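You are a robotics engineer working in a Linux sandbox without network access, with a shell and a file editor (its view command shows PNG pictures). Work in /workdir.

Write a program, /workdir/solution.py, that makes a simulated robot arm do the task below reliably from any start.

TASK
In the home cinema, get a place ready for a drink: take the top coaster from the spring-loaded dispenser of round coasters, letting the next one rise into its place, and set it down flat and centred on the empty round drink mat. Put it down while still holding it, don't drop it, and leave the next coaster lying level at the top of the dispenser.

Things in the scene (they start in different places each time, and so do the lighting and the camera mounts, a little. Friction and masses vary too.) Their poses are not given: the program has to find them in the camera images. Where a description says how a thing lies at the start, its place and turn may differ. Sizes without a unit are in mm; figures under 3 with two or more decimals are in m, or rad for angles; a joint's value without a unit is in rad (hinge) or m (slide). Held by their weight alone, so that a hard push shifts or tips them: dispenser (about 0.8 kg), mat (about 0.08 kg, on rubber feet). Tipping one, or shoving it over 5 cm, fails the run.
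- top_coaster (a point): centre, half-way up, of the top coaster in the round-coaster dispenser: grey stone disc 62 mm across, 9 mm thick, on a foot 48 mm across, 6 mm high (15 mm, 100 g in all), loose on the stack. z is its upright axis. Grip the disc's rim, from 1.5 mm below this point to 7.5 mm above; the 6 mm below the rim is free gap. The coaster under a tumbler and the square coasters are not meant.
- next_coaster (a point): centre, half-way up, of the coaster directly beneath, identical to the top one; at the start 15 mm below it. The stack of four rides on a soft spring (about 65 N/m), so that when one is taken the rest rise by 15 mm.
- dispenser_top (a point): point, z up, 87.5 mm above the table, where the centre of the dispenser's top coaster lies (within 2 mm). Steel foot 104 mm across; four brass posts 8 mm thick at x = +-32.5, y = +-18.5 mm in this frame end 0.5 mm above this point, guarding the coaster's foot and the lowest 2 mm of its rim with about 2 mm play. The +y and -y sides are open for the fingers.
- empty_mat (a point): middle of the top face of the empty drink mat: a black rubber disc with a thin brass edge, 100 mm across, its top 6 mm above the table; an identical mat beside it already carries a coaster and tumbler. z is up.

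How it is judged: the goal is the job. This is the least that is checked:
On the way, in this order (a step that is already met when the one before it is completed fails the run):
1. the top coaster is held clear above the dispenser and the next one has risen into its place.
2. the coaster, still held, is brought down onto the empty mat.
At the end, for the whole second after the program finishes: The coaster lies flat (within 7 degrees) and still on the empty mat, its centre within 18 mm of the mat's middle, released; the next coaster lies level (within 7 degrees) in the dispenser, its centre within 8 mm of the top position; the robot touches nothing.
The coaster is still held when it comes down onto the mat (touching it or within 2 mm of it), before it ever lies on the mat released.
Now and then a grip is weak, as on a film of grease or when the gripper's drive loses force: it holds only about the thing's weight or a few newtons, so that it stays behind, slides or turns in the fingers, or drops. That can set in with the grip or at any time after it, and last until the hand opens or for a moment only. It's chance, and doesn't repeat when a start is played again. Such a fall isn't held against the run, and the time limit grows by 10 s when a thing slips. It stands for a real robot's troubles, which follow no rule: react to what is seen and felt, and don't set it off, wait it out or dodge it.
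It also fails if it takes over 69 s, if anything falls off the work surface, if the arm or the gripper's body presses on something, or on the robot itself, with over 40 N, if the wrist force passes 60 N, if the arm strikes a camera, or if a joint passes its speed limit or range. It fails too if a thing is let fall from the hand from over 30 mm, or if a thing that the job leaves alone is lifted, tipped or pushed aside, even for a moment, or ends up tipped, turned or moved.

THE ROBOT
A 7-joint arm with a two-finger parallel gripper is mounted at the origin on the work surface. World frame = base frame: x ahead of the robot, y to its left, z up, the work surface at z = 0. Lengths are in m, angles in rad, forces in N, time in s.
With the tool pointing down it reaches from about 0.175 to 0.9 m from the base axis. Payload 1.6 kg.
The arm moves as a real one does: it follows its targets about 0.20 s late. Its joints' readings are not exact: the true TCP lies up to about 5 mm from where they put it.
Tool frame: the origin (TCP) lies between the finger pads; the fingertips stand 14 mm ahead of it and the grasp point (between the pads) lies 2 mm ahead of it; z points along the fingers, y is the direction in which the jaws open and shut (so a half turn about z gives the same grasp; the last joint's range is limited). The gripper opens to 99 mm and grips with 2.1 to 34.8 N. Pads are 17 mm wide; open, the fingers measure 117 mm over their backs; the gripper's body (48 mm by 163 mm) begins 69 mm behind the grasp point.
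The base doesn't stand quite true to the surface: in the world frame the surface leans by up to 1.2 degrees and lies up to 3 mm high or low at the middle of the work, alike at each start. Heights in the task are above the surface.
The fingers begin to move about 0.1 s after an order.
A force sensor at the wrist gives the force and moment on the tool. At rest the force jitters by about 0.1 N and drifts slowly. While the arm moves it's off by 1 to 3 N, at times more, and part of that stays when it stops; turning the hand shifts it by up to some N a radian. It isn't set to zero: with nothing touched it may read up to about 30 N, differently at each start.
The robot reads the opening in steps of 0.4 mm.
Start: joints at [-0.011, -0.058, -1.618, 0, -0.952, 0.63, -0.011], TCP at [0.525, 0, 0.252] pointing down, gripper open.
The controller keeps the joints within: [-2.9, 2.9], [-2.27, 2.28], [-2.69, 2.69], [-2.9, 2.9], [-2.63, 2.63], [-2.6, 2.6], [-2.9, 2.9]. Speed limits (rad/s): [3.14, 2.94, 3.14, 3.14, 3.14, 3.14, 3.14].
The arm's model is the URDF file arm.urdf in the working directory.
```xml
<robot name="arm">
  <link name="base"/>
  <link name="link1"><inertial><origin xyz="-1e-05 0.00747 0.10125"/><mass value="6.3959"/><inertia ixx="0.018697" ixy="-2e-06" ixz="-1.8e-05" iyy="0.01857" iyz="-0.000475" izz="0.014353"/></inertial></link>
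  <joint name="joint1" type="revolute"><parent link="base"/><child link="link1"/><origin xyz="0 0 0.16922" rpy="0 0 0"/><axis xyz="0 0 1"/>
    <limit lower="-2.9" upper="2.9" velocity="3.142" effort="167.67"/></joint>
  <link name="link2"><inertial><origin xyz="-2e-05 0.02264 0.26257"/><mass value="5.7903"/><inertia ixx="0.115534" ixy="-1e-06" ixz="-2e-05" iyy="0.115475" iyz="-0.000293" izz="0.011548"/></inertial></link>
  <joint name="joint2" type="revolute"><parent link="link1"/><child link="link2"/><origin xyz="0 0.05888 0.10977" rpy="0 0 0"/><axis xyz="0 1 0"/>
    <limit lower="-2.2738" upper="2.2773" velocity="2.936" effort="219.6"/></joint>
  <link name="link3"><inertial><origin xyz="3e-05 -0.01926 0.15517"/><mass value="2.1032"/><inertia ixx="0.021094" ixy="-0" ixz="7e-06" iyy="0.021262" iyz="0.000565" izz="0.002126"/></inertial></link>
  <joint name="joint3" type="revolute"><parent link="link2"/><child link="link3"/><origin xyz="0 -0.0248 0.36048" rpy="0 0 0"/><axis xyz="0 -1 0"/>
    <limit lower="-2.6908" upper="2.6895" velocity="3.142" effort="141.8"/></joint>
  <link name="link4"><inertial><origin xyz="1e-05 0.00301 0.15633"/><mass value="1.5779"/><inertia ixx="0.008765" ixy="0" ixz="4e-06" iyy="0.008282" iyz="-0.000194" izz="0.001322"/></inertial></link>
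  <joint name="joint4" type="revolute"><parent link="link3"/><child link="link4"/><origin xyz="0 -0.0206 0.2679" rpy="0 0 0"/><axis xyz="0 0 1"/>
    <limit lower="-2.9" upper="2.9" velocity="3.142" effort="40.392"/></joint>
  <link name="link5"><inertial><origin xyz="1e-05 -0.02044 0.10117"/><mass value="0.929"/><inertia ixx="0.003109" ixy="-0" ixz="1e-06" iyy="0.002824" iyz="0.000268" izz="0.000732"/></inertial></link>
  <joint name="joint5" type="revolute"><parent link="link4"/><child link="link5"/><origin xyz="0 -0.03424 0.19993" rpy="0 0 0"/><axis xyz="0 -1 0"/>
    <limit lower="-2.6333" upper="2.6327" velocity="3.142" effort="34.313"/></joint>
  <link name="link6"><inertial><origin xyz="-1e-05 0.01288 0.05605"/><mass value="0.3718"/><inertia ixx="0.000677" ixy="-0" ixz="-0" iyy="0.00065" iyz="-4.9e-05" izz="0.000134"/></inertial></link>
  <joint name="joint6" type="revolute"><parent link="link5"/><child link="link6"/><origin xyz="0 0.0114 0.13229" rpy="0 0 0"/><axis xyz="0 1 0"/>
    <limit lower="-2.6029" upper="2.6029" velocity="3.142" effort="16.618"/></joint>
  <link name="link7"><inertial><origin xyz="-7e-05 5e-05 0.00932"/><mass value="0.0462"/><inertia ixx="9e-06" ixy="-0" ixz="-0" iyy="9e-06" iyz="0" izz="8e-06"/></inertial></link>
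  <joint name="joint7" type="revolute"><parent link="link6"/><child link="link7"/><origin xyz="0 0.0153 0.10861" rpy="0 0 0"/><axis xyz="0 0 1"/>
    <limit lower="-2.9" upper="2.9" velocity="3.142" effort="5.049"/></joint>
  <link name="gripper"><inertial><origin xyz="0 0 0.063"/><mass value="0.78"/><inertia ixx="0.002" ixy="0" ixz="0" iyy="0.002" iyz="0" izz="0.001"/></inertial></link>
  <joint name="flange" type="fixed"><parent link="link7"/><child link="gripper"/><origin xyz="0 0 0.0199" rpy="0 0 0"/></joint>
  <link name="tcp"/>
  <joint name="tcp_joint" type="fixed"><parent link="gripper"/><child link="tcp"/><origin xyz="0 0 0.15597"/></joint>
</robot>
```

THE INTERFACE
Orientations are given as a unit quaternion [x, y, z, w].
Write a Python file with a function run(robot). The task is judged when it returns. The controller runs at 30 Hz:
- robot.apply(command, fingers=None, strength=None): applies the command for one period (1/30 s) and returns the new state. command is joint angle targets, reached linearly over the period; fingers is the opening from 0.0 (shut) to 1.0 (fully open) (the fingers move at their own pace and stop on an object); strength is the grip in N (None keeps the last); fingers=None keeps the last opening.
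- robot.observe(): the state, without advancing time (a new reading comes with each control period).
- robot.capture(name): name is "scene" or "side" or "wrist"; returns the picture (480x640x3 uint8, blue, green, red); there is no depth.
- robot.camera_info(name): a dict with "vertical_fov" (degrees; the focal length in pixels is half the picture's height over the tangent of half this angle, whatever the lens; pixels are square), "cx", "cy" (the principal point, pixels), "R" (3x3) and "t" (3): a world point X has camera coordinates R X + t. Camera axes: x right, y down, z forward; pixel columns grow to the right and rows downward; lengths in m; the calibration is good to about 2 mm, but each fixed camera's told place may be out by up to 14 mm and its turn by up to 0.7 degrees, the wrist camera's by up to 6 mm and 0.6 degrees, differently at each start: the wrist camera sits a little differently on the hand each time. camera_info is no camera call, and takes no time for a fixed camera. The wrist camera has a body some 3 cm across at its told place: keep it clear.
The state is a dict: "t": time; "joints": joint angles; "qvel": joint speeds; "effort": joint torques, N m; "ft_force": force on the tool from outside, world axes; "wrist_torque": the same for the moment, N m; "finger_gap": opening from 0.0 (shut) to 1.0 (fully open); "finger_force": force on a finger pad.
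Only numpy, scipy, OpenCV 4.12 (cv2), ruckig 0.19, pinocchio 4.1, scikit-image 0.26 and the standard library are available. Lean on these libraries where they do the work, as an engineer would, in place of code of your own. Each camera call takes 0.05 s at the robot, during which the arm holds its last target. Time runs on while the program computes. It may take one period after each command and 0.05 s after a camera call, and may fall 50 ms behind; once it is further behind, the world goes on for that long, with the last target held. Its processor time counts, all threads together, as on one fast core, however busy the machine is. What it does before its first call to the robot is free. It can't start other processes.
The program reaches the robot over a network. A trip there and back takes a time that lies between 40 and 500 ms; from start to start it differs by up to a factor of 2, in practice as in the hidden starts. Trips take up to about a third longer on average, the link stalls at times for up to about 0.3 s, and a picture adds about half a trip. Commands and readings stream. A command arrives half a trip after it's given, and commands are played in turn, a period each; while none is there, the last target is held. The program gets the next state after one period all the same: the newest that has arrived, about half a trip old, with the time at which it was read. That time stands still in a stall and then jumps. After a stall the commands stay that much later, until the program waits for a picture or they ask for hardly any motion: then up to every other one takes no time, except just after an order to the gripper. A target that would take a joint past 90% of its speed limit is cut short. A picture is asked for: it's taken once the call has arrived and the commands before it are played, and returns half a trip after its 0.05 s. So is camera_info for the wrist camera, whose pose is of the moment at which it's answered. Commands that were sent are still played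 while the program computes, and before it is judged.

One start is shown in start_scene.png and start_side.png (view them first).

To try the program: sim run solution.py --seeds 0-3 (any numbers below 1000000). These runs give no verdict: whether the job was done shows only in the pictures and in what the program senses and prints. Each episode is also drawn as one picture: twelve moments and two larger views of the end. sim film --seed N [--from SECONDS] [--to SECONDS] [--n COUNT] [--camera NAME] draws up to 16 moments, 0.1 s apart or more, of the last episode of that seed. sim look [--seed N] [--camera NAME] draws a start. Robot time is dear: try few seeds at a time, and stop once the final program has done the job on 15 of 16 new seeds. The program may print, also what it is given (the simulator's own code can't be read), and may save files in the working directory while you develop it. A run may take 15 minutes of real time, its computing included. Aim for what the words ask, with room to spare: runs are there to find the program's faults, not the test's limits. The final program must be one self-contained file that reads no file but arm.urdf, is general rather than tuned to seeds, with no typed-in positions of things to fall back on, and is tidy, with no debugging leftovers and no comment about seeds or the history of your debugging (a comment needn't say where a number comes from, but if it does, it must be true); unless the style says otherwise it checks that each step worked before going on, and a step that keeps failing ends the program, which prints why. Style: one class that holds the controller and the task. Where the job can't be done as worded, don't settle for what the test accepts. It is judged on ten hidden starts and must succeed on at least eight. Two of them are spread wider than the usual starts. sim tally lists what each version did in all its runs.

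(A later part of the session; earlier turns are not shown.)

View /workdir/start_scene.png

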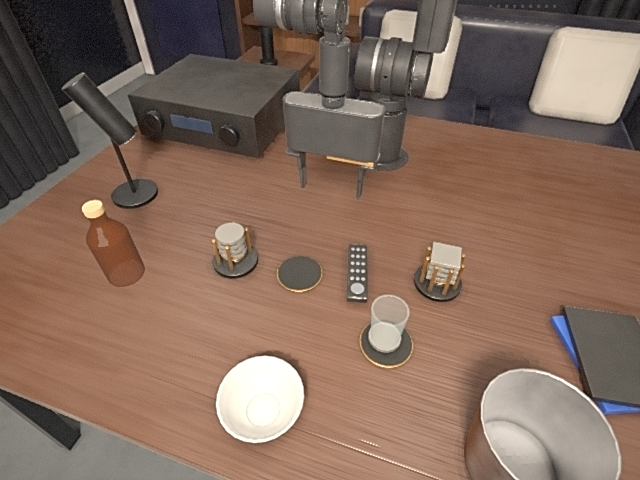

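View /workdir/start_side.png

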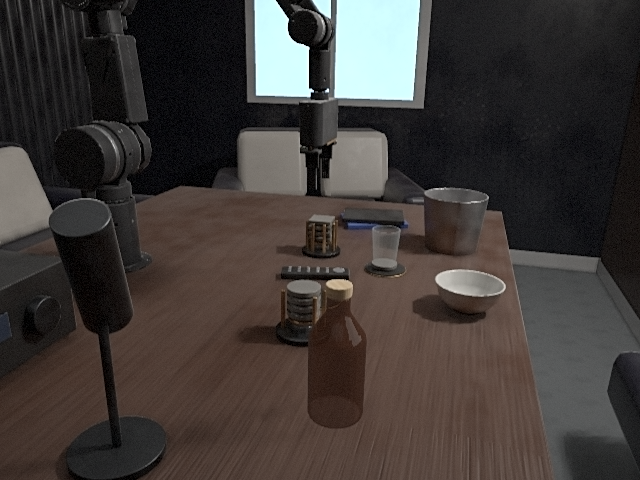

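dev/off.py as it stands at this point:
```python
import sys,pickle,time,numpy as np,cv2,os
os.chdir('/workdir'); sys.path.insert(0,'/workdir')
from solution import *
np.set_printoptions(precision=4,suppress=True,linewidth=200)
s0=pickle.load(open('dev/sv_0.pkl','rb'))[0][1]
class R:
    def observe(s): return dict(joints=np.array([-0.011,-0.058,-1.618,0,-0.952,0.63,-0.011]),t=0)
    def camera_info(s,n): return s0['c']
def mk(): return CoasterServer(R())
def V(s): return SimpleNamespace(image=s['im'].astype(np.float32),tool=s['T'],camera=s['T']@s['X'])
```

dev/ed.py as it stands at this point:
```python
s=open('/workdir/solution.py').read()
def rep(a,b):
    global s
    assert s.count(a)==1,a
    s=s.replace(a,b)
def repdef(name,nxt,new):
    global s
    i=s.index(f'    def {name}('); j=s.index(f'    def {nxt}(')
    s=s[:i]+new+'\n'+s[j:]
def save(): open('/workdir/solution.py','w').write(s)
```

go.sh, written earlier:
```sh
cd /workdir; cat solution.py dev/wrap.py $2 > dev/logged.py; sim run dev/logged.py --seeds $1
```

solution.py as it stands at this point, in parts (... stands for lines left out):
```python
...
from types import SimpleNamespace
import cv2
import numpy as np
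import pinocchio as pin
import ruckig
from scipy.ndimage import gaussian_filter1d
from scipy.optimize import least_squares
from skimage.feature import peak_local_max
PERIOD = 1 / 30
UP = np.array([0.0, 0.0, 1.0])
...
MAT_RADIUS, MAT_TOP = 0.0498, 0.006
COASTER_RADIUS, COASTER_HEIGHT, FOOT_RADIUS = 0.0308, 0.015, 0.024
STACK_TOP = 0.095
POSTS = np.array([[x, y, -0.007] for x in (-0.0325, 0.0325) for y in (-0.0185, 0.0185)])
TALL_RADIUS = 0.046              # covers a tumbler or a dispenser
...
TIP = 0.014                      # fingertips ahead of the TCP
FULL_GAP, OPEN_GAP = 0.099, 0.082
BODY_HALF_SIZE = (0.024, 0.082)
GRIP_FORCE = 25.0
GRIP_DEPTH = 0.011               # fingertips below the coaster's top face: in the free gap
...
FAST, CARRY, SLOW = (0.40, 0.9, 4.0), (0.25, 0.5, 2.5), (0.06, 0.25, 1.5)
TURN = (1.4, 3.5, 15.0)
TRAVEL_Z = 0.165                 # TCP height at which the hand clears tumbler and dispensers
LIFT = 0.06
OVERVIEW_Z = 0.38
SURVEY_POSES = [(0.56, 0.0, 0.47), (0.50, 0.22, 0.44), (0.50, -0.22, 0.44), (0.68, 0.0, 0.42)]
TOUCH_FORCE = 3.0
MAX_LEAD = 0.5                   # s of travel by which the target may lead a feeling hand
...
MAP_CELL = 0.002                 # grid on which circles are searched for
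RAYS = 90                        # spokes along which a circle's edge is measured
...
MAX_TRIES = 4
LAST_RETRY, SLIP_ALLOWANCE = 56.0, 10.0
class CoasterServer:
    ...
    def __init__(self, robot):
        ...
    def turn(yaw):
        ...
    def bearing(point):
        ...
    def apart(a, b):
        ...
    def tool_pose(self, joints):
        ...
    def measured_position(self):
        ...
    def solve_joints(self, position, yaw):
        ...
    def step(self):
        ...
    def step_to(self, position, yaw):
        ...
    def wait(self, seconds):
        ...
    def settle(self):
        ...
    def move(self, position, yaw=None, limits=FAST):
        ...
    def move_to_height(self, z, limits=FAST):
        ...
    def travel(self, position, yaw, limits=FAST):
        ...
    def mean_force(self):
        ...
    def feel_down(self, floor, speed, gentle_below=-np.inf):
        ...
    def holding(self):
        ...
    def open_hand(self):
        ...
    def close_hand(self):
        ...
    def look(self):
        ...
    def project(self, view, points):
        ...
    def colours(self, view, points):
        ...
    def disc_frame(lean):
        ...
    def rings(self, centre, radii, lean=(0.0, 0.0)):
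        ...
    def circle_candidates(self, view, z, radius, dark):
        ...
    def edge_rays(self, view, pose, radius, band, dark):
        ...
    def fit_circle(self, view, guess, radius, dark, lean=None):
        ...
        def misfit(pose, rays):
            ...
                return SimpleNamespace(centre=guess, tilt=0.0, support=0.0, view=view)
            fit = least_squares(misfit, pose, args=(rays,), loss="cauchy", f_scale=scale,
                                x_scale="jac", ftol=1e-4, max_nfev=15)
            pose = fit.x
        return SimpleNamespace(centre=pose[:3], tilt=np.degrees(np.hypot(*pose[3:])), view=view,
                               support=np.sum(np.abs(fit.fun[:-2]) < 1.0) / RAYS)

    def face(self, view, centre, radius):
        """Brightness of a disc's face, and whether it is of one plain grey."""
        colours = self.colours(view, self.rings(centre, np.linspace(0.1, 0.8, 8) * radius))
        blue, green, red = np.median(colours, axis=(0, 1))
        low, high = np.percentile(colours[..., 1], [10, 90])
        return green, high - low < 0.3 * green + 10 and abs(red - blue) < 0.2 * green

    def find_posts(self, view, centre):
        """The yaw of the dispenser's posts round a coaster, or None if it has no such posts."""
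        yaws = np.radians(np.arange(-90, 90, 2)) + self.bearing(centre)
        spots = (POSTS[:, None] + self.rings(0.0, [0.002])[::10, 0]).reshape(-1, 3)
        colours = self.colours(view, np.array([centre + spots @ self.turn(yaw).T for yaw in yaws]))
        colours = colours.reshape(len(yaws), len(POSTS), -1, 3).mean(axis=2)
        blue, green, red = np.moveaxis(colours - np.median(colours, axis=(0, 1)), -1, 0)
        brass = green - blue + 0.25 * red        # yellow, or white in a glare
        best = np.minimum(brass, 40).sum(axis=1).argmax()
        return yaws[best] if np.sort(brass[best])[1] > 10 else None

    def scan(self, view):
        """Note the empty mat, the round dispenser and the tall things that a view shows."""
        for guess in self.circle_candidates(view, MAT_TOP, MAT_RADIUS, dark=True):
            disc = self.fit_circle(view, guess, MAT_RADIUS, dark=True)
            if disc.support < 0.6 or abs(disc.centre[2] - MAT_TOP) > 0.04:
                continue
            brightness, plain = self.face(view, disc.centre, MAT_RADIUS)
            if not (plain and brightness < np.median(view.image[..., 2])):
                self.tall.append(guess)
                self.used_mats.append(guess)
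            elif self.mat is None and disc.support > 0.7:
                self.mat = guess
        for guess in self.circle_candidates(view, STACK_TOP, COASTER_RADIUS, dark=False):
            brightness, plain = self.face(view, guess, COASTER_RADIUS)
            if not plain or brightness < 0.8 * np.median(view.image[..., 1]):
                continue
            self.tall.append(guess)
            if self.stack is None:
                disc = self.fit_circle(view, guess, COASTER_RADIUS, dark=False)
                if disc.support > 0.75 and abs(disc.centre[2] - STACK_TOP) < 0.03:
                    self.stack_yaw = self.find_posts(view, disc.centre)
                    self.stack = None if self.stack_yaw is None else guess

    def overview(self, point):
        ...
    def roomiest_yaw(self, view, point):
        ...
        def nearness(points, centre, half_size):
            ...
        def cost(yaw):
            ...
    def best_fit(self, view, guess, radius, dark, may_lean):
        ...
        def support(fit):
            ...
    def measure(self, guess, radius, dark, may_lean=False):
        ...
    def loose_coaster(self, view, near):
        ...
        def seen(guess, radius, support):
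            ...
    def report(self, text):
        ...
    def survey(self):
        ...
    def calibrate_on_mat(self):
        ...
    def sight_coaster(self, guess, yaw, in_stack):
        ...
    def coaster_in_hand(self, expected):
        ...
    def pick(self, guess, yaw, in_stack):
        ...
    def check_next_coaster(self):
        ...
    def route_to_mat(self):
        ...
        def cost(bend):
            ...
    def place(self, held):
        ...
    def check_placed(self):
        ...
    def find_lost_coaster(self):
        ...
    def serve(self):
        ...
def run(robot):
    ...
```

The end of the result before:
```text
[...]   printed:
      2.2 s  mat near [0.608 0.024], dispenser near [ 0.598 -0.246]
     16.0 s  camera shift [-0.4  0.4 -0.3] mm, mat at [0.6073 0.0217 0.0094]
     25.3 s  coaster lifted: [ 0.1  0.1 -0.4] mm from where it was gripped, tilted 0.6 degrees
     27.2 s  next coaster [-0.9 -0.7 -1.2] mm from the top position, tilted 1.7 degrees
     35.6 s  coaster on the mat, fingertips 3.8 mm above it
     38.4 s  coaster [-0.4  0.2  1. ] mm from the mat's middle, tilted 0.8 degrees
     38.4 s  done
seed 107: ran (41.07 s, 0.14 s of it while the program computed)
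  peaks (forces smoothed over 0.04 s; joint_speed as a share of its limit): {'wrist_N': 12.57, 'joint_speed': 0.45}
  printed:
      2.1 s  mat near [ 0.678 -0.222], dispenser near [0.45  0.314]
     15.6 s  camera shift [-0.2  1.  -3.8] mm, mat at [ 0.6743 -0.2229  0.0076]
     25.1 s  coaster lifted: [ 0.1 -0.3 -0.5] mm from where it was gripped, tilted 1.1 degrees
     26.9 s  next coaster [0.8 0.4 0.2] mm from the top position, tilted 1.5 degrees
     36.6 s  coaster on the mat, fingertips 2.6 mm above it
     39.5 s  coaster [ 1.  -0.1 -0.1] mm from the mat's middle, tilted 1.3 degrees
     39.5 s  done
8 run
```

```bash
cd /workdir; sim run solution.py --seeds 108-115 | grep -v drawn; python3 -c "
import cv2,glob,numpy as np
I=[cv2.resize(cv2.imread(glob.glob(f'pics/film_*_{s}.png')[0])[675:],(960,360),interpolation=cv2.INTER_AREA) for s in range(100,116)]
for k in (0,1): cv2.imwrite(f'/tmp/e{k}.png',np.vstack([np.hstack(I[8*k+i:8*k+i+2]) for i in range(0,8,2)]))"; sim tally
```

View /tmp/e0.png

View /tmp/e1.png

```text
seed 108: ran (41.37 s, 0.17 s of it while the program computed)
  peaks (forces smoothed over 0.04 s; joint_speed as a share of its limit): {'wrist_N': 14.67, 'joint_speed': 0.45}
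  printed:
      2.3 s  mat near [ 0.67  -0.068], dispenser near [0.432 0.342]
     15.9 s  camera shift [-4.9 -0.7 -5.5] mm, mat at [ 0.6754 -0.0675  0.0087]
     25.7 s  coaster lifted: [-0.2 -0.1 -0.7] mm from where it was gripped, tilted 0.5 degrees
     27.7 s  next coaster [ 1.5 -0.2  1.2] mm from the top position, tilted 0.6 degrees
     36.9 s  coaster on the mat, fingertips 4.1 mm above it
     39.8 s  coaster [ 0.2 -0.1  1.1] mm from the mat's middle, tilted 0.3 degrees
     39.8 s  done
seed 109: ran (42.68 s, 0.19 s of it while the program computed)
  peaks (forces smoothed over 0.04 s; joint_speed as a share of its limit): {'wrist_N': 15.62, 'joint_speed': 0.45}
  printed:
      2.5 s  mat near [0.64  0.006], dispenser near [ 0.346 -0.356]
     16.6 s  camera shift [ 1.2  6.  -1.7] mm, mat at [0.6362 0.014  0.0094]
     26.5 s  coaster lifted: [-0.1  0.4 -0.7] mm from where it was gripped, tilted 1.2 degrees
     28.5 s  next coaster [-1.9 -1.4 -2.7] mm from the top position, tilted 0.3 degrees
     38.1 s  coaster on the mat, fingertips 3.7 mm above it
     41.0 s  coaster [ 0.6 -0.8  1.2] mm from the mat's middle, tilted 0.5 degrees
     41.0 s  done
seed 110: ran (40.67 s, 0.15 s of it while the program computed)
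  peaks (forces smoothed over 0.04 s; joint_speed as a share of its limit): {'wrist_N': 15.52, 'joint_speed': 0.45}
  printed:
      2.2 s  mat near [ 0.616 -0.172], dispenser near [ 0.436 -0.078]
     16.8 s  camera shift [-3.8 -0.2  0.8] mm, mat at [ 0.6199 -0.1718  0.008 ]
     25.9 s  coaster lifted: [ 0.2 -0.2 -0.4] mm from where it was gripped, tilted 0.4 degrees
     28.0 s  next coaster [ 1.  -0.2 -1. ] mm from the top position, tilted 0.6 degrees
     36.3 s  coaster on the mat, fingertips 4.0 mm above it
     39.1 s  coaster [ 0.6 -0.2  1.1] mm from the mat's middle, tilted 0.8 degrees
     39.1 s  done
seed 111: ran (37.78 s, 0.45 s of it while the program computed)
  peaks (forces smoothed over 0.04 s; joint_speed as a share of its limit): {'wrist_N': 15.08, 'joint_speed': 0.45}
  printed:
      2.1 s  mat near [0.59  0.046], dispenser near [0.426 0.186]
     15.6 s  camera shift [-2.5  0.9 -1.9] mm, mat at [0.5896 0.0451 0.0097]
     24.0 s  coaster lifted: [ 0.2 -0.2 -0.3] mm from where it was gripped, tilted 1.3 degrees
     25.8 s  next coaster [ 0.6  0.5 -0.8] mm from the top position, tilted 0.8 degrees
     33.7 s  coaster on the mat, fingertips 3.8 mm above it
     36.3 s  coaster [0.8 0.1 1.1] mm from the mat's middle, tilted 1.1 degrees
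     36.3 s  done
seed 112: ran (42.47 s, 0.17 s of it while the program computed)
  peaks (forces smoothed over 0.04 s; joint_speed as a share of its limit): {'wrist_N': 13.84, 'joint_speed': 0.45}
  printed:
      2.3 s  mat near [ 0.588 -0.134], dispenser near [0.546 0.214]
     17.1 s  camera shift [ 0.3  3.2 -0.3] mm, mat at [ 0.5897 -0.1287  0.0084]
     26.9 s  coaster lifted: [-0.  -0.1 -0.2] mm from where it was gripped, tilted 1.0 degrees
     28.7 s  next coaster [ 0.6  0.2 -1.1] mm from the top position, tilted 0.8 degrees
     37.8 s  coaster on the mat, fingertips 3.6 mm above it
     40.9 s  coaster [ 0.4 -0.1  0.5] mm from the mat's middle, tilted 0.7 degrees
     40.9 s  done
seed 113: ran (38.66 s, 0.23 s of it while the program computed)
  peaks (forces smoothed over 0.04 s; joint_speed as a share of its limit): {'wrist_N': 15.18, 'joint_speed': 0.44}
  printed:
      2.2 s  mat near [0.638 0.122], dispenser near [0.538 0.212]
     15.5 s  camera shift [ 4.2  1.3 -2.5] mm, mat at [0.6313 0.1265 0.0103]
     24.3 s  coaster lifted: [0.1 1.2 0.5] mm from where it was gripped, tilted 1.8 degrees
     26.1 s  next coaster [ 1.6  0.1 -1.5] mm from the top position, tilted 0.6 degrees
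     34.4 s  coaster on the mat, fingertips 3.4 mm above it
     37.1 s  coaster [ 0.4 -0.9  1.2] mm from the mat's middle, tilted 1.0 degrees
     37.1 s  done
seed 114: ran (10.74 s, 0.3 s of it while the program computed)
  peaks (forces smoothed over 0.04 s; joint_speed as a share of its limit): {'wrist_N': 0.93, 'joint_speed': 0.25}
  printed:
      9.2 s  stopped: found no empty mat
seed 115: ran (40.77 s, 0.21 s of it while the program computed)
  peaks (forces smoothed over 0.04 s; joint_speed as a share of its limit): {'wrist_N': 17.58, 'joint_speed': 0.45}
  printed:
      2.4 s  mat near [0.584 0.074], dispenser near [ 0.374 -0.234]
     15.3 s  camera shift [ 2.7 -0.4 -8. ] mm, mat at [0.5783 0.0731 0.0099]
     25.0 s  coaster lifted: [ 0.  -0.  -0.5] mm from where it was gripped, tilted 1.7 degrees
     27.0 s  next coaster [-0.3 -0.9 -0.4] mm from the top position, tilted 1.6 degrees
     36.2 s  coaster on the mat, fingertips 3.4 mm above it
     39.2 s  coaster [0.8 0.4 0.3] mm from the mat's middle, tilted 0.9 degrees
     39.2 s  done
8 run
versions 1-1: 1 runs
version 2, dev/p1.py: 4 runs, on seeds 1-4; peak wrist force 1 N, highest fall 0 mm, largest shift of a thing to be left alone 0 mm
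version 3, dev/p2.py: 1 runs, on seeds 1; peak wrist force 14 N, highest fall 0 mm, largest shift of a thing to be left alone 0 mm
version 4, dev/p2.py: 1 runs, on seeds 2; peak wrist force 14 N, highest fall 0 mm, largest shift of a thing to be left alone 0 mm
version 5, dev/logged.py: 4 runs, on seeds 1-4; peak wrist force 19 N, highest fall 0 mm, largest shift of a thing to be left alone 16 mm
version 6, dev/logged.py: 1 runs, on seeds 5; peak wrist force 13 N, highest fall 23 mm, largest shift of a thing to be left alone 16 mm
version 7, dev/logged.py: 2 runs, on seeds 6-7; peak wrist force 39 N, highest fall 58 mm, largest shift of a thing to be left alone 16 mm
version 8, dev/logged.py: 1 runs, on seeds 8; peak wrist force 12 N, highest fall 48 mm, largest shift of a thing to be left alone 14 mm
version 9, dev/logged.py: 8 runs, on seeds 10-17; peak wrist force 18 N, highest fall 0 mm, largest shift of a thing to be left alone 17 mm
version 10, dev/logged.py: 2 runs, on seeds 20-21; peak wrist force 13 N, highest fall 121 mm, largest shift of a thing to be left alone 15 mm
version 11, dev/logged.py: 2 runs, on seeds 22-23; peak wrist force 14 N, highest fall 108 mm, largest shift of a thing to be left alone 16 mm
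version 12, dev/logged.py: 1 runs, on seeds 24; peak wrist force 23 N, highest fall 3 mm, largest shift of a thing to be left alone 15 mm
version 13, solution.py as it stands: 16 runs, on seeds 100-115; peak wrist force 18 N, highest fall 0 mm, largest shift of a thing to be left alone 16 mm
```

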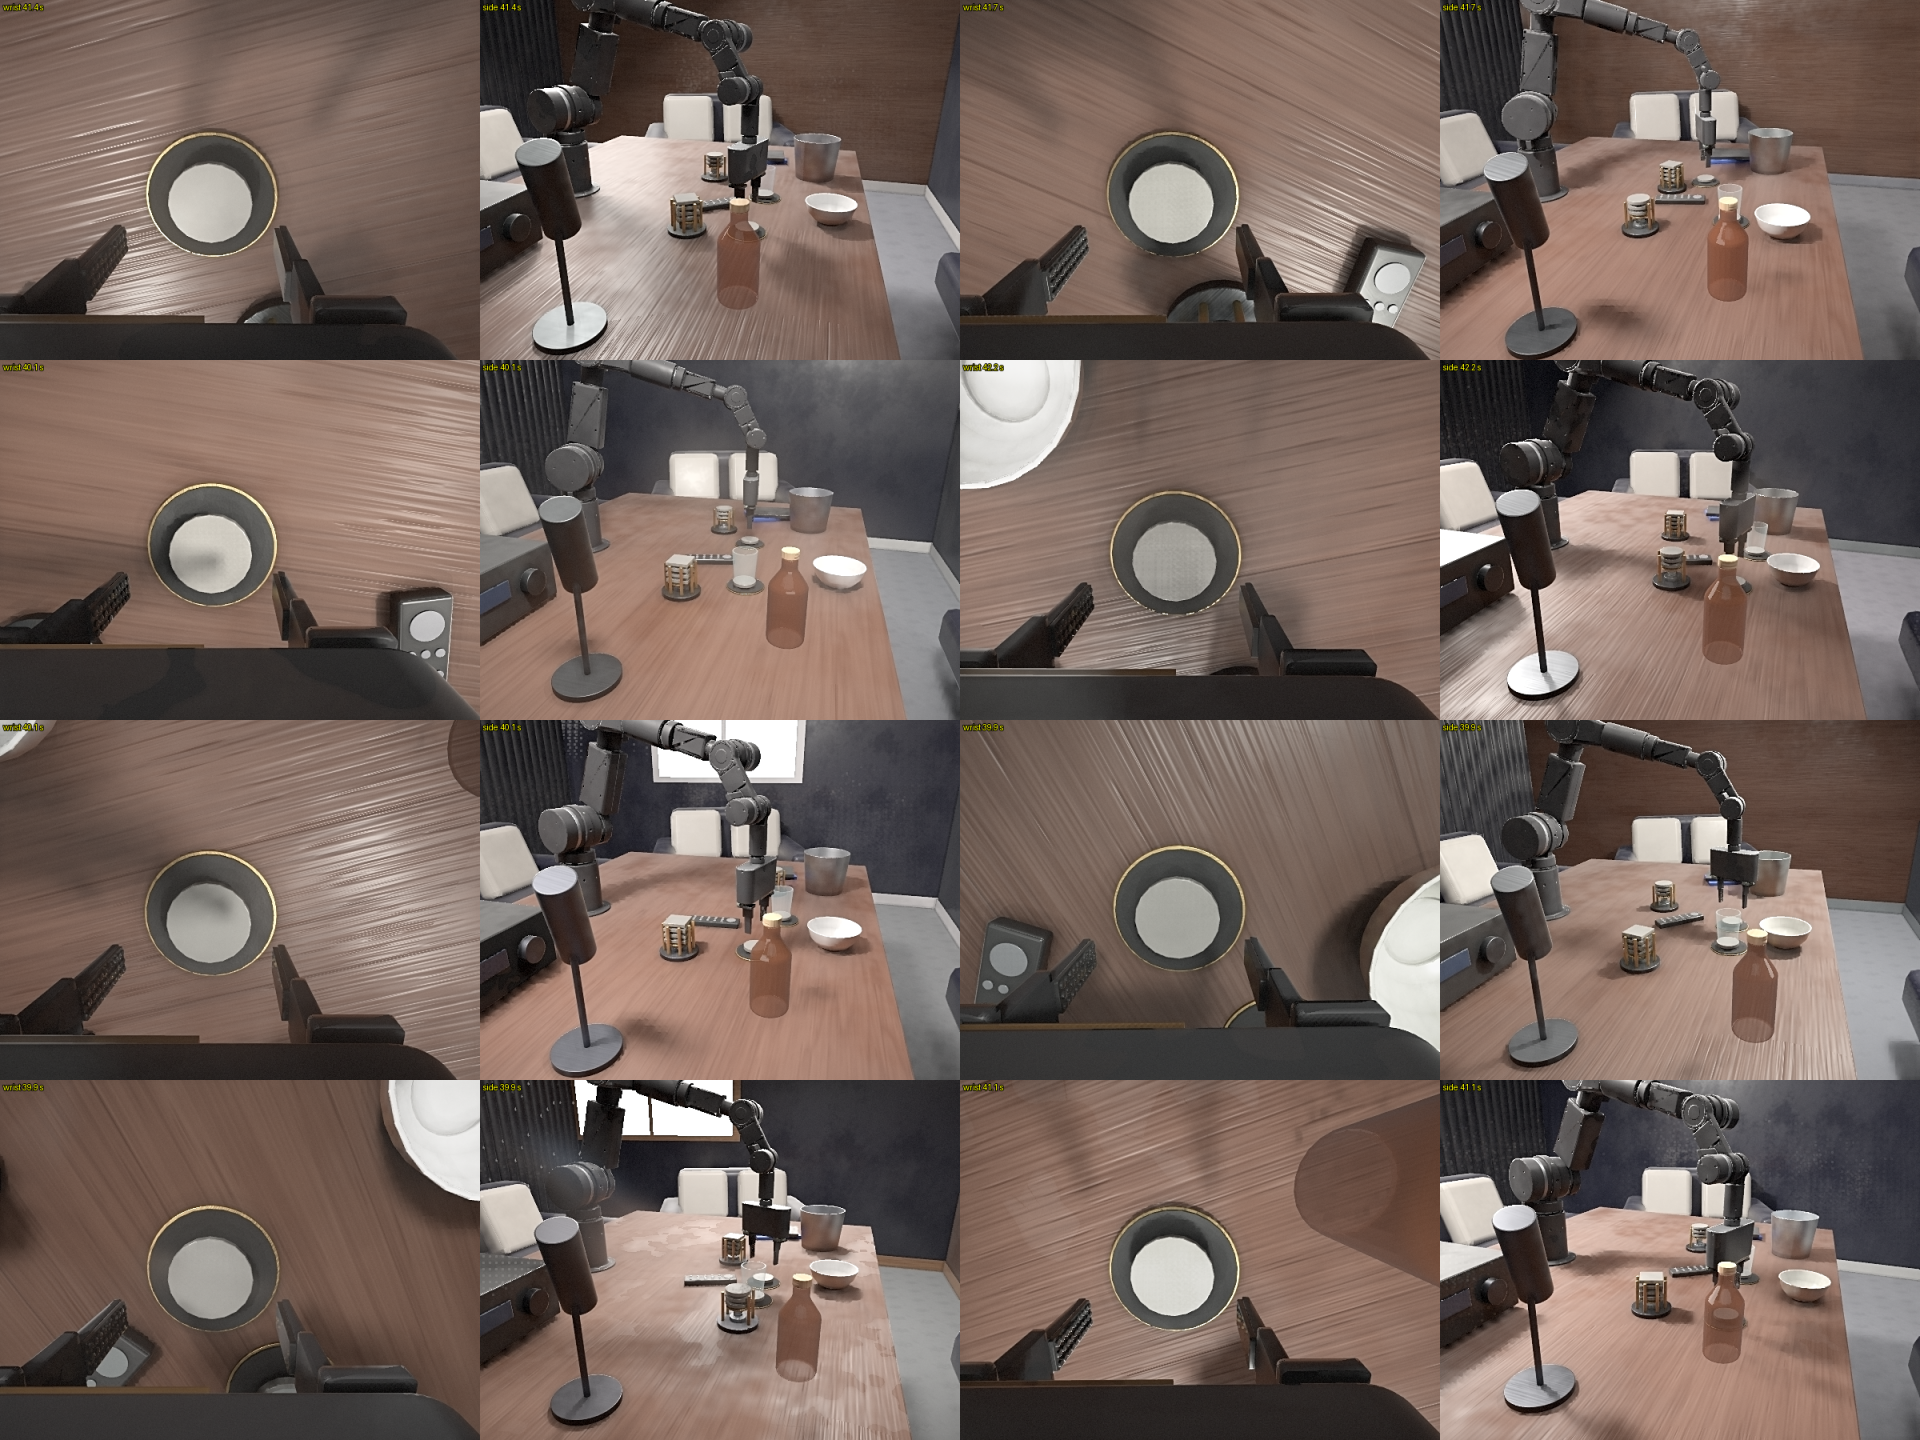

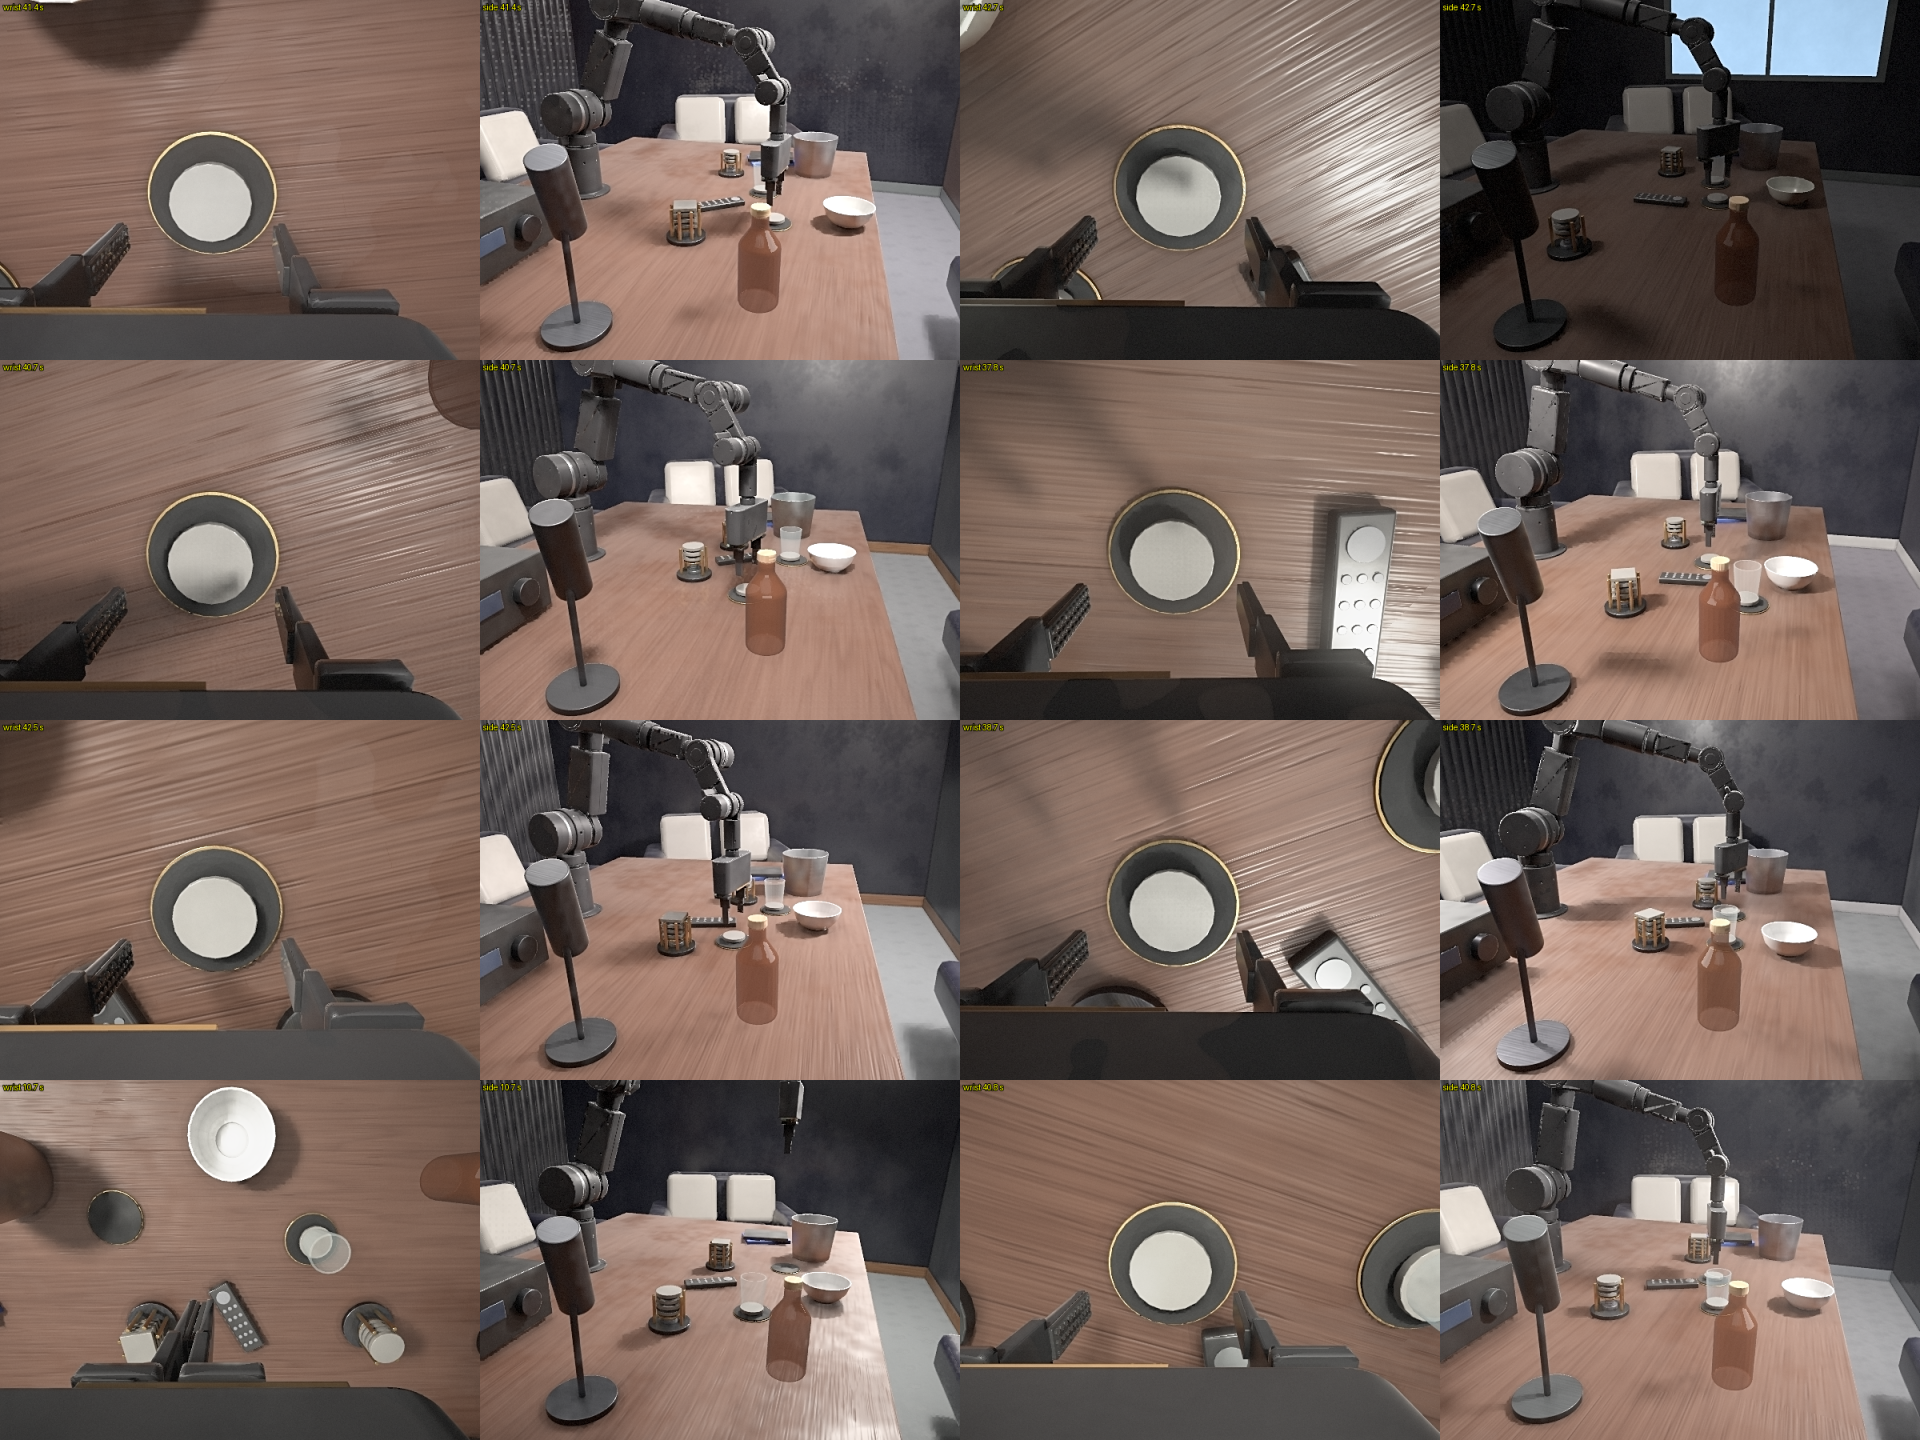

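```bash
cd /workdir/dev; bash go.sh 114; cat > t9.py <<'E'
from off import *
def rough(b,v,c,r):
    g=np.log(b.colours(v,b.rings(c,np.linspace(.1,.8,8)*r))[...,1]+10)
    return np.median(np.abs(np.diff(g,axis=1)).max(1))
b=mk(); A={}
for n in range(22):
    sh=pickle.load(open(f'dev/r_{n}.pkl','rb'))[0]
    if n==21: M=None
    for s in sh[:4]:
        v=V(s)
        if v.tool[2,3]<.3: continue
        mat=sh[-1]['mat']; st=sh[-1]['stack']
        for g in b.circle_candidates(v,MAT_TOP,MAT_RADIUS,True):
            d=b.fit_circle(v,g,MAT_RADIUS,True)
            if d.support<.6 or abs(d.centre[2]-MAT_TOP)>.04: continue
            k='114 '+str(g[:2].round(1)) if mat is None else 'empty' if b.apart(g,mat)<.02 else 'other'
            A.setdefault(k,[]).append((rough(b,v,d.centre,MAT_RADIUS),b.face(v,d.centre,MAT_RADIUS)[0]/np.median(v.image[...,2]),d.support))
        for g in b.circle_candidates(v,STACK_TOP,COASTER_RADIUS,False):
            d=b.fit_circle(v,g,COASTER_RADIUS,False)
            k='stack' if b.apart(g,st)<.02 else 'brightplain' if b.face(v,g,COASTER_RADIUS)[1] else 'brightother'
            A.setdefault(k,[]).append((rough(b,v,g,COASTER_RADIUS),b.face(v,g,COASTER_RADIUS)[0]/np.median(v.image[...,1]),d.support))
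for k,a in A.items(): print(k,len(a),np.percentile(a,[0,10,50,90,100],axis=0).T.round(2).tolist())
E
python3 t9.py
```

```text
seed 114: ran (10.65 s, 0.31 s of it while the program computed)
  peaks (forces smoothed over 0.04 s; joint_speed as a share of its limit): {'wrist_N': 0.93, 'joint_speed': 0.25}
  printed:
      9.1 s  stopped: found no empty mat
    log 21
seed 114 drawn, picture: /workdir/pics/film_45_114.png
1 run
empty 46 [[0.03, 0.04, 0.04, 0.05, 0.06], [0.47, 0.55, 0.64, 0.69, 0.74], [0.93, 0.97, 1.0, 1.0, 1.0]]
other 49 [[0.34, 0.54, 0.72, 0.94, 1.11], [0.5, 1.24, 1.42, 1.59, 1.67], [0.61, 0.84, 0.96, 0.99, 1.0]]
stack 44 [[0.0, 0.01, 0.01, 0.02, 0.03], [1.26, 1.47, 1.86, 2.19, 2.52], [0.62, 0.87, 0.98, 1.0, 1.0]]
brightplain 88 [[0.0, 0.01, 0.02, 0.17, 0.28], [0.65, 1.35, 1.84, 2.31, 2.52], [0.24, 0.38, 0.48, 0.58, 0.98]]
brightother 118 [[0.02, 0.05, 0.08, 0.31, 0.55], [0.24, 0.73, 1.06, 1.44, 1.79], [0.28, 0.38, 0.46, 0.54, 0.61]]
114 [ 0.6 -0.2] 4 [[0.69, 0.69, 0.71, 0.78, 0.81], [1.28, 1.31, 1.38, 1.4, 1.41], [0.78, 0.78, 0.82, 0.93, 0.97]]
114 [0.7 0.2] 3 [[0.08, 0.08, 0.08, 0.09, 0.09], [0.49, 0.5, 0.53, 0.54, 0.54], [0.94, 0.95, 0.97, 0.98, 0.99]]
114 [ 0.5 -0.3] 1 [[0.52, 0.52, 0.52, 0.52, 0.52], [0.59, 0.59, 0.59, 0.59, 0.59], [0.67, 0.67, 0.67, 0.67, 0.67]]
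```

```bash
cd /workdir/dev; cat > t10.py <<'E'
from off import *
for n in range(22):
    sh=pickle.load(open(f'dev/r_{n}.pkl','rb'))[0]; b=mk(); vs=[V(s) for s in sh[:5] if s['T'][2,3]>.3]; first=None
    for i,v in enumerate(vs):
        b.scan(v)
        if first is None and b.mat is not None and b.stack is not None: first=i
    o=[]
    for s in sh[5:]:
        if s['T'][2,3]>.3:
            try: p=b.loose_coaster(V(s),b.mat); o.append(None if p is None else p[:2].round(2).tolist())
            except RuntimeError: o.append('UP')
    print(n,first,None if b.mat is None else (b.mat[:2].round(2),round(b.roomiest_yaw(vs[-1],b.mat),2)),b.stack[:2].round(2),len(b.tall),o)
E
python3 t10.py > /tmp/before; python3 - <<'E'
from ed import *
repdef('face','find_posts','''    def face(self, view, centre, radius):
        """Brightness of a disc's face, and whether it is plain: grey, with no edges but soft shadows."""
        radii = np.linspace(0.1, 0.8, 8) * radius
        colours = self.colours(view, self.rings(centre, radii))
        blue, green, red = np.median(colours, axis=(0, 1))
        slope = np.abs(np.diff(np.log(colours[..., 1] + 10), axis=1)) / np.diff(radii)
        return green, np.median(slope.max(axis=1)) < 35 and abs(red - blue) < 0.2 * green
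''')
save()
E
python3 t10.py > /tmp/after; paste -d'\n' /tmp/before /tmp/after
```

```text
0 0 (array([0.7 , 0.05]), np.float64(0.59)) [0.52 0.19] 9 []
0 0 (array([0.7 , 0.05]), np.float64(0.59)) [0.52 0.19] 7 []
1 0 (array([ 0.71, -0.01]), np.float64(-0.01)) [ 0.34 -0.27] 4 []
1 0 (array([ 0.71, -0.01]), np.float64(-0.01)) [ 0.34 -0.27] 4 []
2 0 (array([0.54, 0.06]), np.float64(0.81)) [0.39 0.31] 6 []
2 0 (array([0.54, 0.06]), np.float64(0.81)) [0.39 0.31] 6 []
3 0 (array([0.59, 0.19]), np.float64(0.31)) [ 0.48 -0.28] 11 []
3 0 (array([0.59, 0.19]), np.float64(0.31)) [ 0.48 -0.28] 10 []
4 0 (array([ 0.7 , -0.11]), np.float64(0.54)) [ 0.48 -0.15] 7 [None]
4 0 (array([ 0.7 , -0.11]), np.float64(0.54)) [ 0.48 -0.15] 7 [None]
5 0 (array([0.57, 0.2 ]), np.float64(1.56)) [0.53 0.33] 9 ['UP', 'UP', 'UP', 'UP', None, 'UP']
5 0 (array([0.57, 0.2 ]), np.float64(1.56)) [0.53 0.33] 7 ['UP', 'UP', 'UP', 'UP', None, 'UP']
6 0 (array([ 0.53, -0.04]), np.float64(-1.29)) [ 0.54 -0.17] 8 [None, 'UP', 'UP', 'UP', 'UP', 'UP']
6 0 (array([ 0.53, -0.04]), np.float64(-1.29)) [ 0.54 -0.17] 8 [None, 'UP', 'UP', 'UP', 'UP', 'UP']
7 0 (array([ 0.72, -0.02]), np.float64(-0.02)) [0.5  0.23] 7 [[0.72, 0.02], [0.73, 0.02]]
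7 0 (array([ 0.72, -0.02]), np.float64(-0.02)) [0.5  0.23] 7 [[0.72, 0.02], [0.73, 0.02]]
8 0 (array([0.59, 0.07]), np.float64(0.12)) [0.37 0.33] 9 []
8 0 (array([0.59, 0.07]), np.float64(0.12)) [0.37 0.33] 7 []
9 0 (array([ 0.57, -0.05]), np.float64(-0.09)) [ 0.49 -0.29] 7 []
9 0 (array([ 0.57, -0.05]), np.float64(-0.09)) [ 0.49 -0.29] 7 []
10 0 (array([0.56, 0.18]), np.float64(0.31)) [0.4  0.15] 10 []
10 0 (array([0.56, 0.18]), np.float64(0.31)) [0.4  0.15] 10 []
11 0 (array([ 0.68, -0.03]), np.float64(1.17)) [ 0.44 -0.21] 8 [None]
11 0 (array([ 0.68, -0.03]), np.float64(1.0)) [ 0.44 -0.21] 7 [None]
12 0 (array([ 0.71, -0.02]), np.float64(-0.55)) [ 0.42 -0.21] 12 []
12 0 (array([ 0.71, -0.02]), np.float64(-0.55)) [ 0.42 -0.21] 12 []
13 0 (array([0.67, 0.12]), np.float64(0.18)) [0.5  0.36] 7 []
13 0 (array([0.67, 0.12]), np.float64(0.18)) [0.5  0.36] 6 []
14 0 (array([ 0.62, -0.02]), np.float64(1.02)) [ 0.47 -0.37] 18 []
14 0 (array([ 0.62, -0.02]), np.float64(1.02)) [ 0.47 -0.37] 17 []
15 0 (array([ 0.64, -0.12]), np.float64(-0.19)) [0.43 0.16] 10 []
15 0 (array([ 0.64, -0.12]), np.float64(-0.19)) [0.43 0.16] 10 []
16 0 (array([ 0.69, -0.04]), np.float64(-0.06)) [0.39 0.28] 5 [[0.44, 0.19]]
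16 0 (array([ 0.69, -0.04]), np.float64(-0.06)) [0.39 0.28] 5 [[0.44, 0.19]]
17 0 (array([ 0.65, -0.06]), np.float64(-0.96)) [ 0.39 -0.27] 8 [[0.48, -0.11]]
17 0 (array([ 0.65, -0.06]), np.float64(-0.96)) [ 0.39 -0.27] 7 [[0.48, -0.11]]
18 0 (array([0.69, 0.1 ]), np.float64(0.14)) [0.52 0.36] 8 [[0.45, 0.24]]
18 0 (array([0.69, 0.1 ]), np.float64(0.14)) [0.52 0.36] 8 [[0.45, 0.24]]
19 0 (array([0.7 , 0.15]), np.float64(-0.13)) [ 0.41 -0.22] 5 [[0.38, -0.1]]
19 0 (array([0.7 , 0.15]), np.float64(-0.13)) [ 0.41 -0.22] 6 [[0.38, -0.1]]
20 0 (array([ 0.58, -0.03]), np.float64(0.65)) [ 0.5  -0.16] 6 [[0.58, -0.04]]
20 0 (array([ 0.58, -0.03]), np.float64(0.65)) [ 0.5  -0.16] 6 [[0.58, -0.04]]
21 None None [ 0.46 -0.29] 15 []
21 0 (array([0.68, 0.21]), np.float64(0.48)) [ 0.46 -0.29] 14 []
```

```bash
cd /workdir; sim run solution.py --seeds 114 | grep -v drawn; sim run solution.py --seeds 200-207 | grep -v -e drawn -e "camera shift" -e "printed:"
```

```text
seed 114: ran (40.57 s, 0.24 s of it while the program computed)
  peaks (forces smoothed over 0.04 s; joint_speed as a share of its limit): {'wrist_N': 13.18, 'joint_speed': 0.45}
  printed:
      2.2 s  mat near [0.68  0.214], dispenser near [ 0.456 -0.288]
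     15.3 s  camera shift [-2.2  0.1 -4.9] mm, mat at [0.6791 0.2129 0.0109]
     25.0 s  coaster lifted: [0.2 0.4 0.3] mm from where it was gripped, tilted 0.8 degrees
     26.9 s  next coaster [-0.2 -0.7  0.5] mm from the top position, tilted 1.5 degrees
     36.3 s  coaster on the mat, fingertips 3.5 mm above it
     39.0 s  coaster [0.2 0.3 0. ] mm from the mat's middle, tilted 1.3 degrees
     39.0 s  done
1 run
seed 200: ran (40.13 s, 0.14 s of it while the program computed)
  peaks (forces smoothed over 0.04 s; joint_speed as a share of its limit): {'wrist_N': 13.84, 'joint_speed': 0.45}
      2.2 s  mat near [ 0.664 -0.214], dispenser near [0.48  0.186]
     25.0 s  coaster lifted: [ 1.1 -0.6  0.2] mm from where it was gripped, tilted 0.8 degrees
     26.8 s  next coaster [-1.1 -0.4 -0.6] mm from the top position, tilted 1.1 degrees
     35.7 s  coaster on the mat, fingertips 4.5 mm above it
     38.6 s  coaster [ 0.7 -0.2  1.1] mm from the mat's middle, tilted 1.1 degrees
     38.6 s  done
seed 201: ran (36.93 s, 0.09 s of it while the program computed)
  peaks (forces smoothed over 0.04 s; joint_speed as a share of its limit): {'wrist_N': 15.6, 'joint_speed': 0.45}
      2.1 s  mat near [ 0.57  -0.062], dispenser near [0.482 0.168]
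     23.2 s  coaster lifted: [ 0.   0.9 -0.3] mm from where it was gripped, tilted 1.1 degrees
     25.0 s  next coaster [ 2.  -0.   1.5] mm from the top position, tilted 0.4 degrees
     32.8 s  coaster on the mat, fingertips 3.5 mm above it
     35.4 s  coaster [ 0.3 -0.6  1.1] mm from the mat's middle, tilted 0.2 degrees
     35.4 s  done
seed 202: ran (42.79 s, 0.27 s of it while the program computed)
  peaks (forces smoothed over 0.04 s; joint_speed as a share of its limit): {'wrist_N': 17.16, 'joint_speed': 0.45}
      4.6 s  mat near [0.542 0.178], dispenser near [0.38 0.22]
     27.8 s  coaster lifted: [-0.1  0.6 -0.4] mm from where it was gripped, tilted 1.1 degrees
     29.8 s  next coaster [ 0.5  0.6 -1.4] mm from the top position, tilted 0.8 degrees
     38.2 s  coaster on the mat, fingertips 4.2 mm above it
     41.2 s  coaster [ 0.6 -0.3  1.4] mm from the mat's middle, tilted 0.5 degrees
     41.2 s  done
seed 203: ran (38.38 s, 0.09 s of it while the program computed)
  peaks (forces smoothed over 0.04 s; joint_speed as a share of its limit): {'wrist_N': 12.65, 'joint_speed': 0.45}
      2.2 s  mat near [ 0.688 -0.146], dispenser near [0.592 0.162]
     23.8 s  coaster lifted: [-0.8 -1.2 -1. ] mm from where it was gripped, tilted 3.5 degrees
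     25.6 s  next coaster [ 0.9 -0.5 -1.2] mm from the top position, tilted 0.8 degrees
     34.2 s  coaster on the mat, fingertips 3.5 mm above it
     36.9 s  coaster [ 0.9 -0.4  0.5] mm from the mat's middle, tilted 0.8 degrees
     36.9 s  done
seed 204: ran (66.4 s, 0.24 s of it while the program computed)
  peaks (forces smoothed over 0.04 s; joint_speed as a share of its limit): {'wrist_N': 15.35, 'joint_speed': 0.45}
      2.2 s  mat near [ 0.622 -0.14 ], dispenser near [0.406 0.168]
     25.0 s  coaster lifted: [-0.3 -0.3 -0.4] mm from where it was gripped, tilted 0.7 degrees
     26.8 s  next coaster [ 0.3  0.2 -0.1] mm from the top position, tilted 1.1 degrees
     36.4 s  coaster on the mat, fingertips 0.3 mm above it
     39.2 s  coaster [1.7 8.8 1.3] mm from the mat's middle, tilted 0.4 degrees
     39.2 s  the coaster is not where it should be: looking for it
     54.5 s  coaster lifted: [ 0.2 -0.3  0.6] mm from where it was gripped, tilted 0.9 degrees
     62.1 s  coaster on the mat, fingertips 5.1 mm above it
     64.9 s  coaster [-0.   0.1  1.3] mm from the mat's middle, tilted 0.2 degrees
     64.9 s  done
seed 205: ran (42.96 s, 0.18 s of it while the program computed)
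  peaks (forces smoothed over 0.04 s; joint_speed as a share of its limit): {'wrist_N': 13.76, 'joint_speed': 0.44}
      2.5 s  mat near [ 0.714 -0.002], dispenser near [0.536 0.24 ]
     26.5 s  coaster lifted: [ 0.2  0.5 -0. ] mm from where it was gripped, tilted 0.7 degrees
     28.4 s  next coaster [ 1.3 -0.2 -0.3] mm from the top position, tilted 0.9 degrees
     38.5 s  coaster on the mat, fingertips 3.6 mm above it
     41.4 s  coaster [-0.1 -0.1  0.6] mm from the mat's middle, tilted 0.8 degrees
     41.4 s  done
seed 206: ran (43.23 s, 0.15 s of it while the program computed)
  peaks (forces smoothed over 0.04 s; joint_speed as a share of its limit): {'wrist_N': 15.14, 'joint_speed': 0.45}
      2.2 s  mat near [ 0.63  -0.156], dispenser near [0.522 0.15 ]
     23.9 s  the grip is not firm: gripping again
     28.0 s  coaster lifted: [-0.   0.5 -0.5] mm from where it was gripped, tilted 1.4 degrees
     30.0 s  next coaster [ 0.6  0.1 -0.5] mm from the top position, tilted 1.1 degrees
     38.8 s  coaster on the mat, fingertips 3.3 mm above it
     41.7 s  coaster [ 0.4 -0.3  0.2] mm from the mat's middle, tilted 1.0 degrees
     41.7 s  done
seed 207: ran (41.22 s, 0.27 s of it while the program computed)
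  peaks (forces smoothed over 0.04 s; joint_speed as a share of its limit): {'wrist_N': 13.83, 'joint_speed': 0.45}
      2.4 s  mat near [0.698 0.048], dispenser near [0.538 0.236]
     25.9 s  coaster lifted: [ 0.1 -0.3 -0.1] mm from where it was gripped, tilted 0.8 degrees
     27.9 s  next coaster [ 1.7 -0.   2.1] mm from the top position, tilted 0.7 degrees
     36.6 s  coaster on the mat, fingertips 4.3 mm above it
     39.6 s  coaster [0.4 0.1 1.3] mm from the mat's middle, tilted 0.9 degrees
     39.6 s  done
8 run
```

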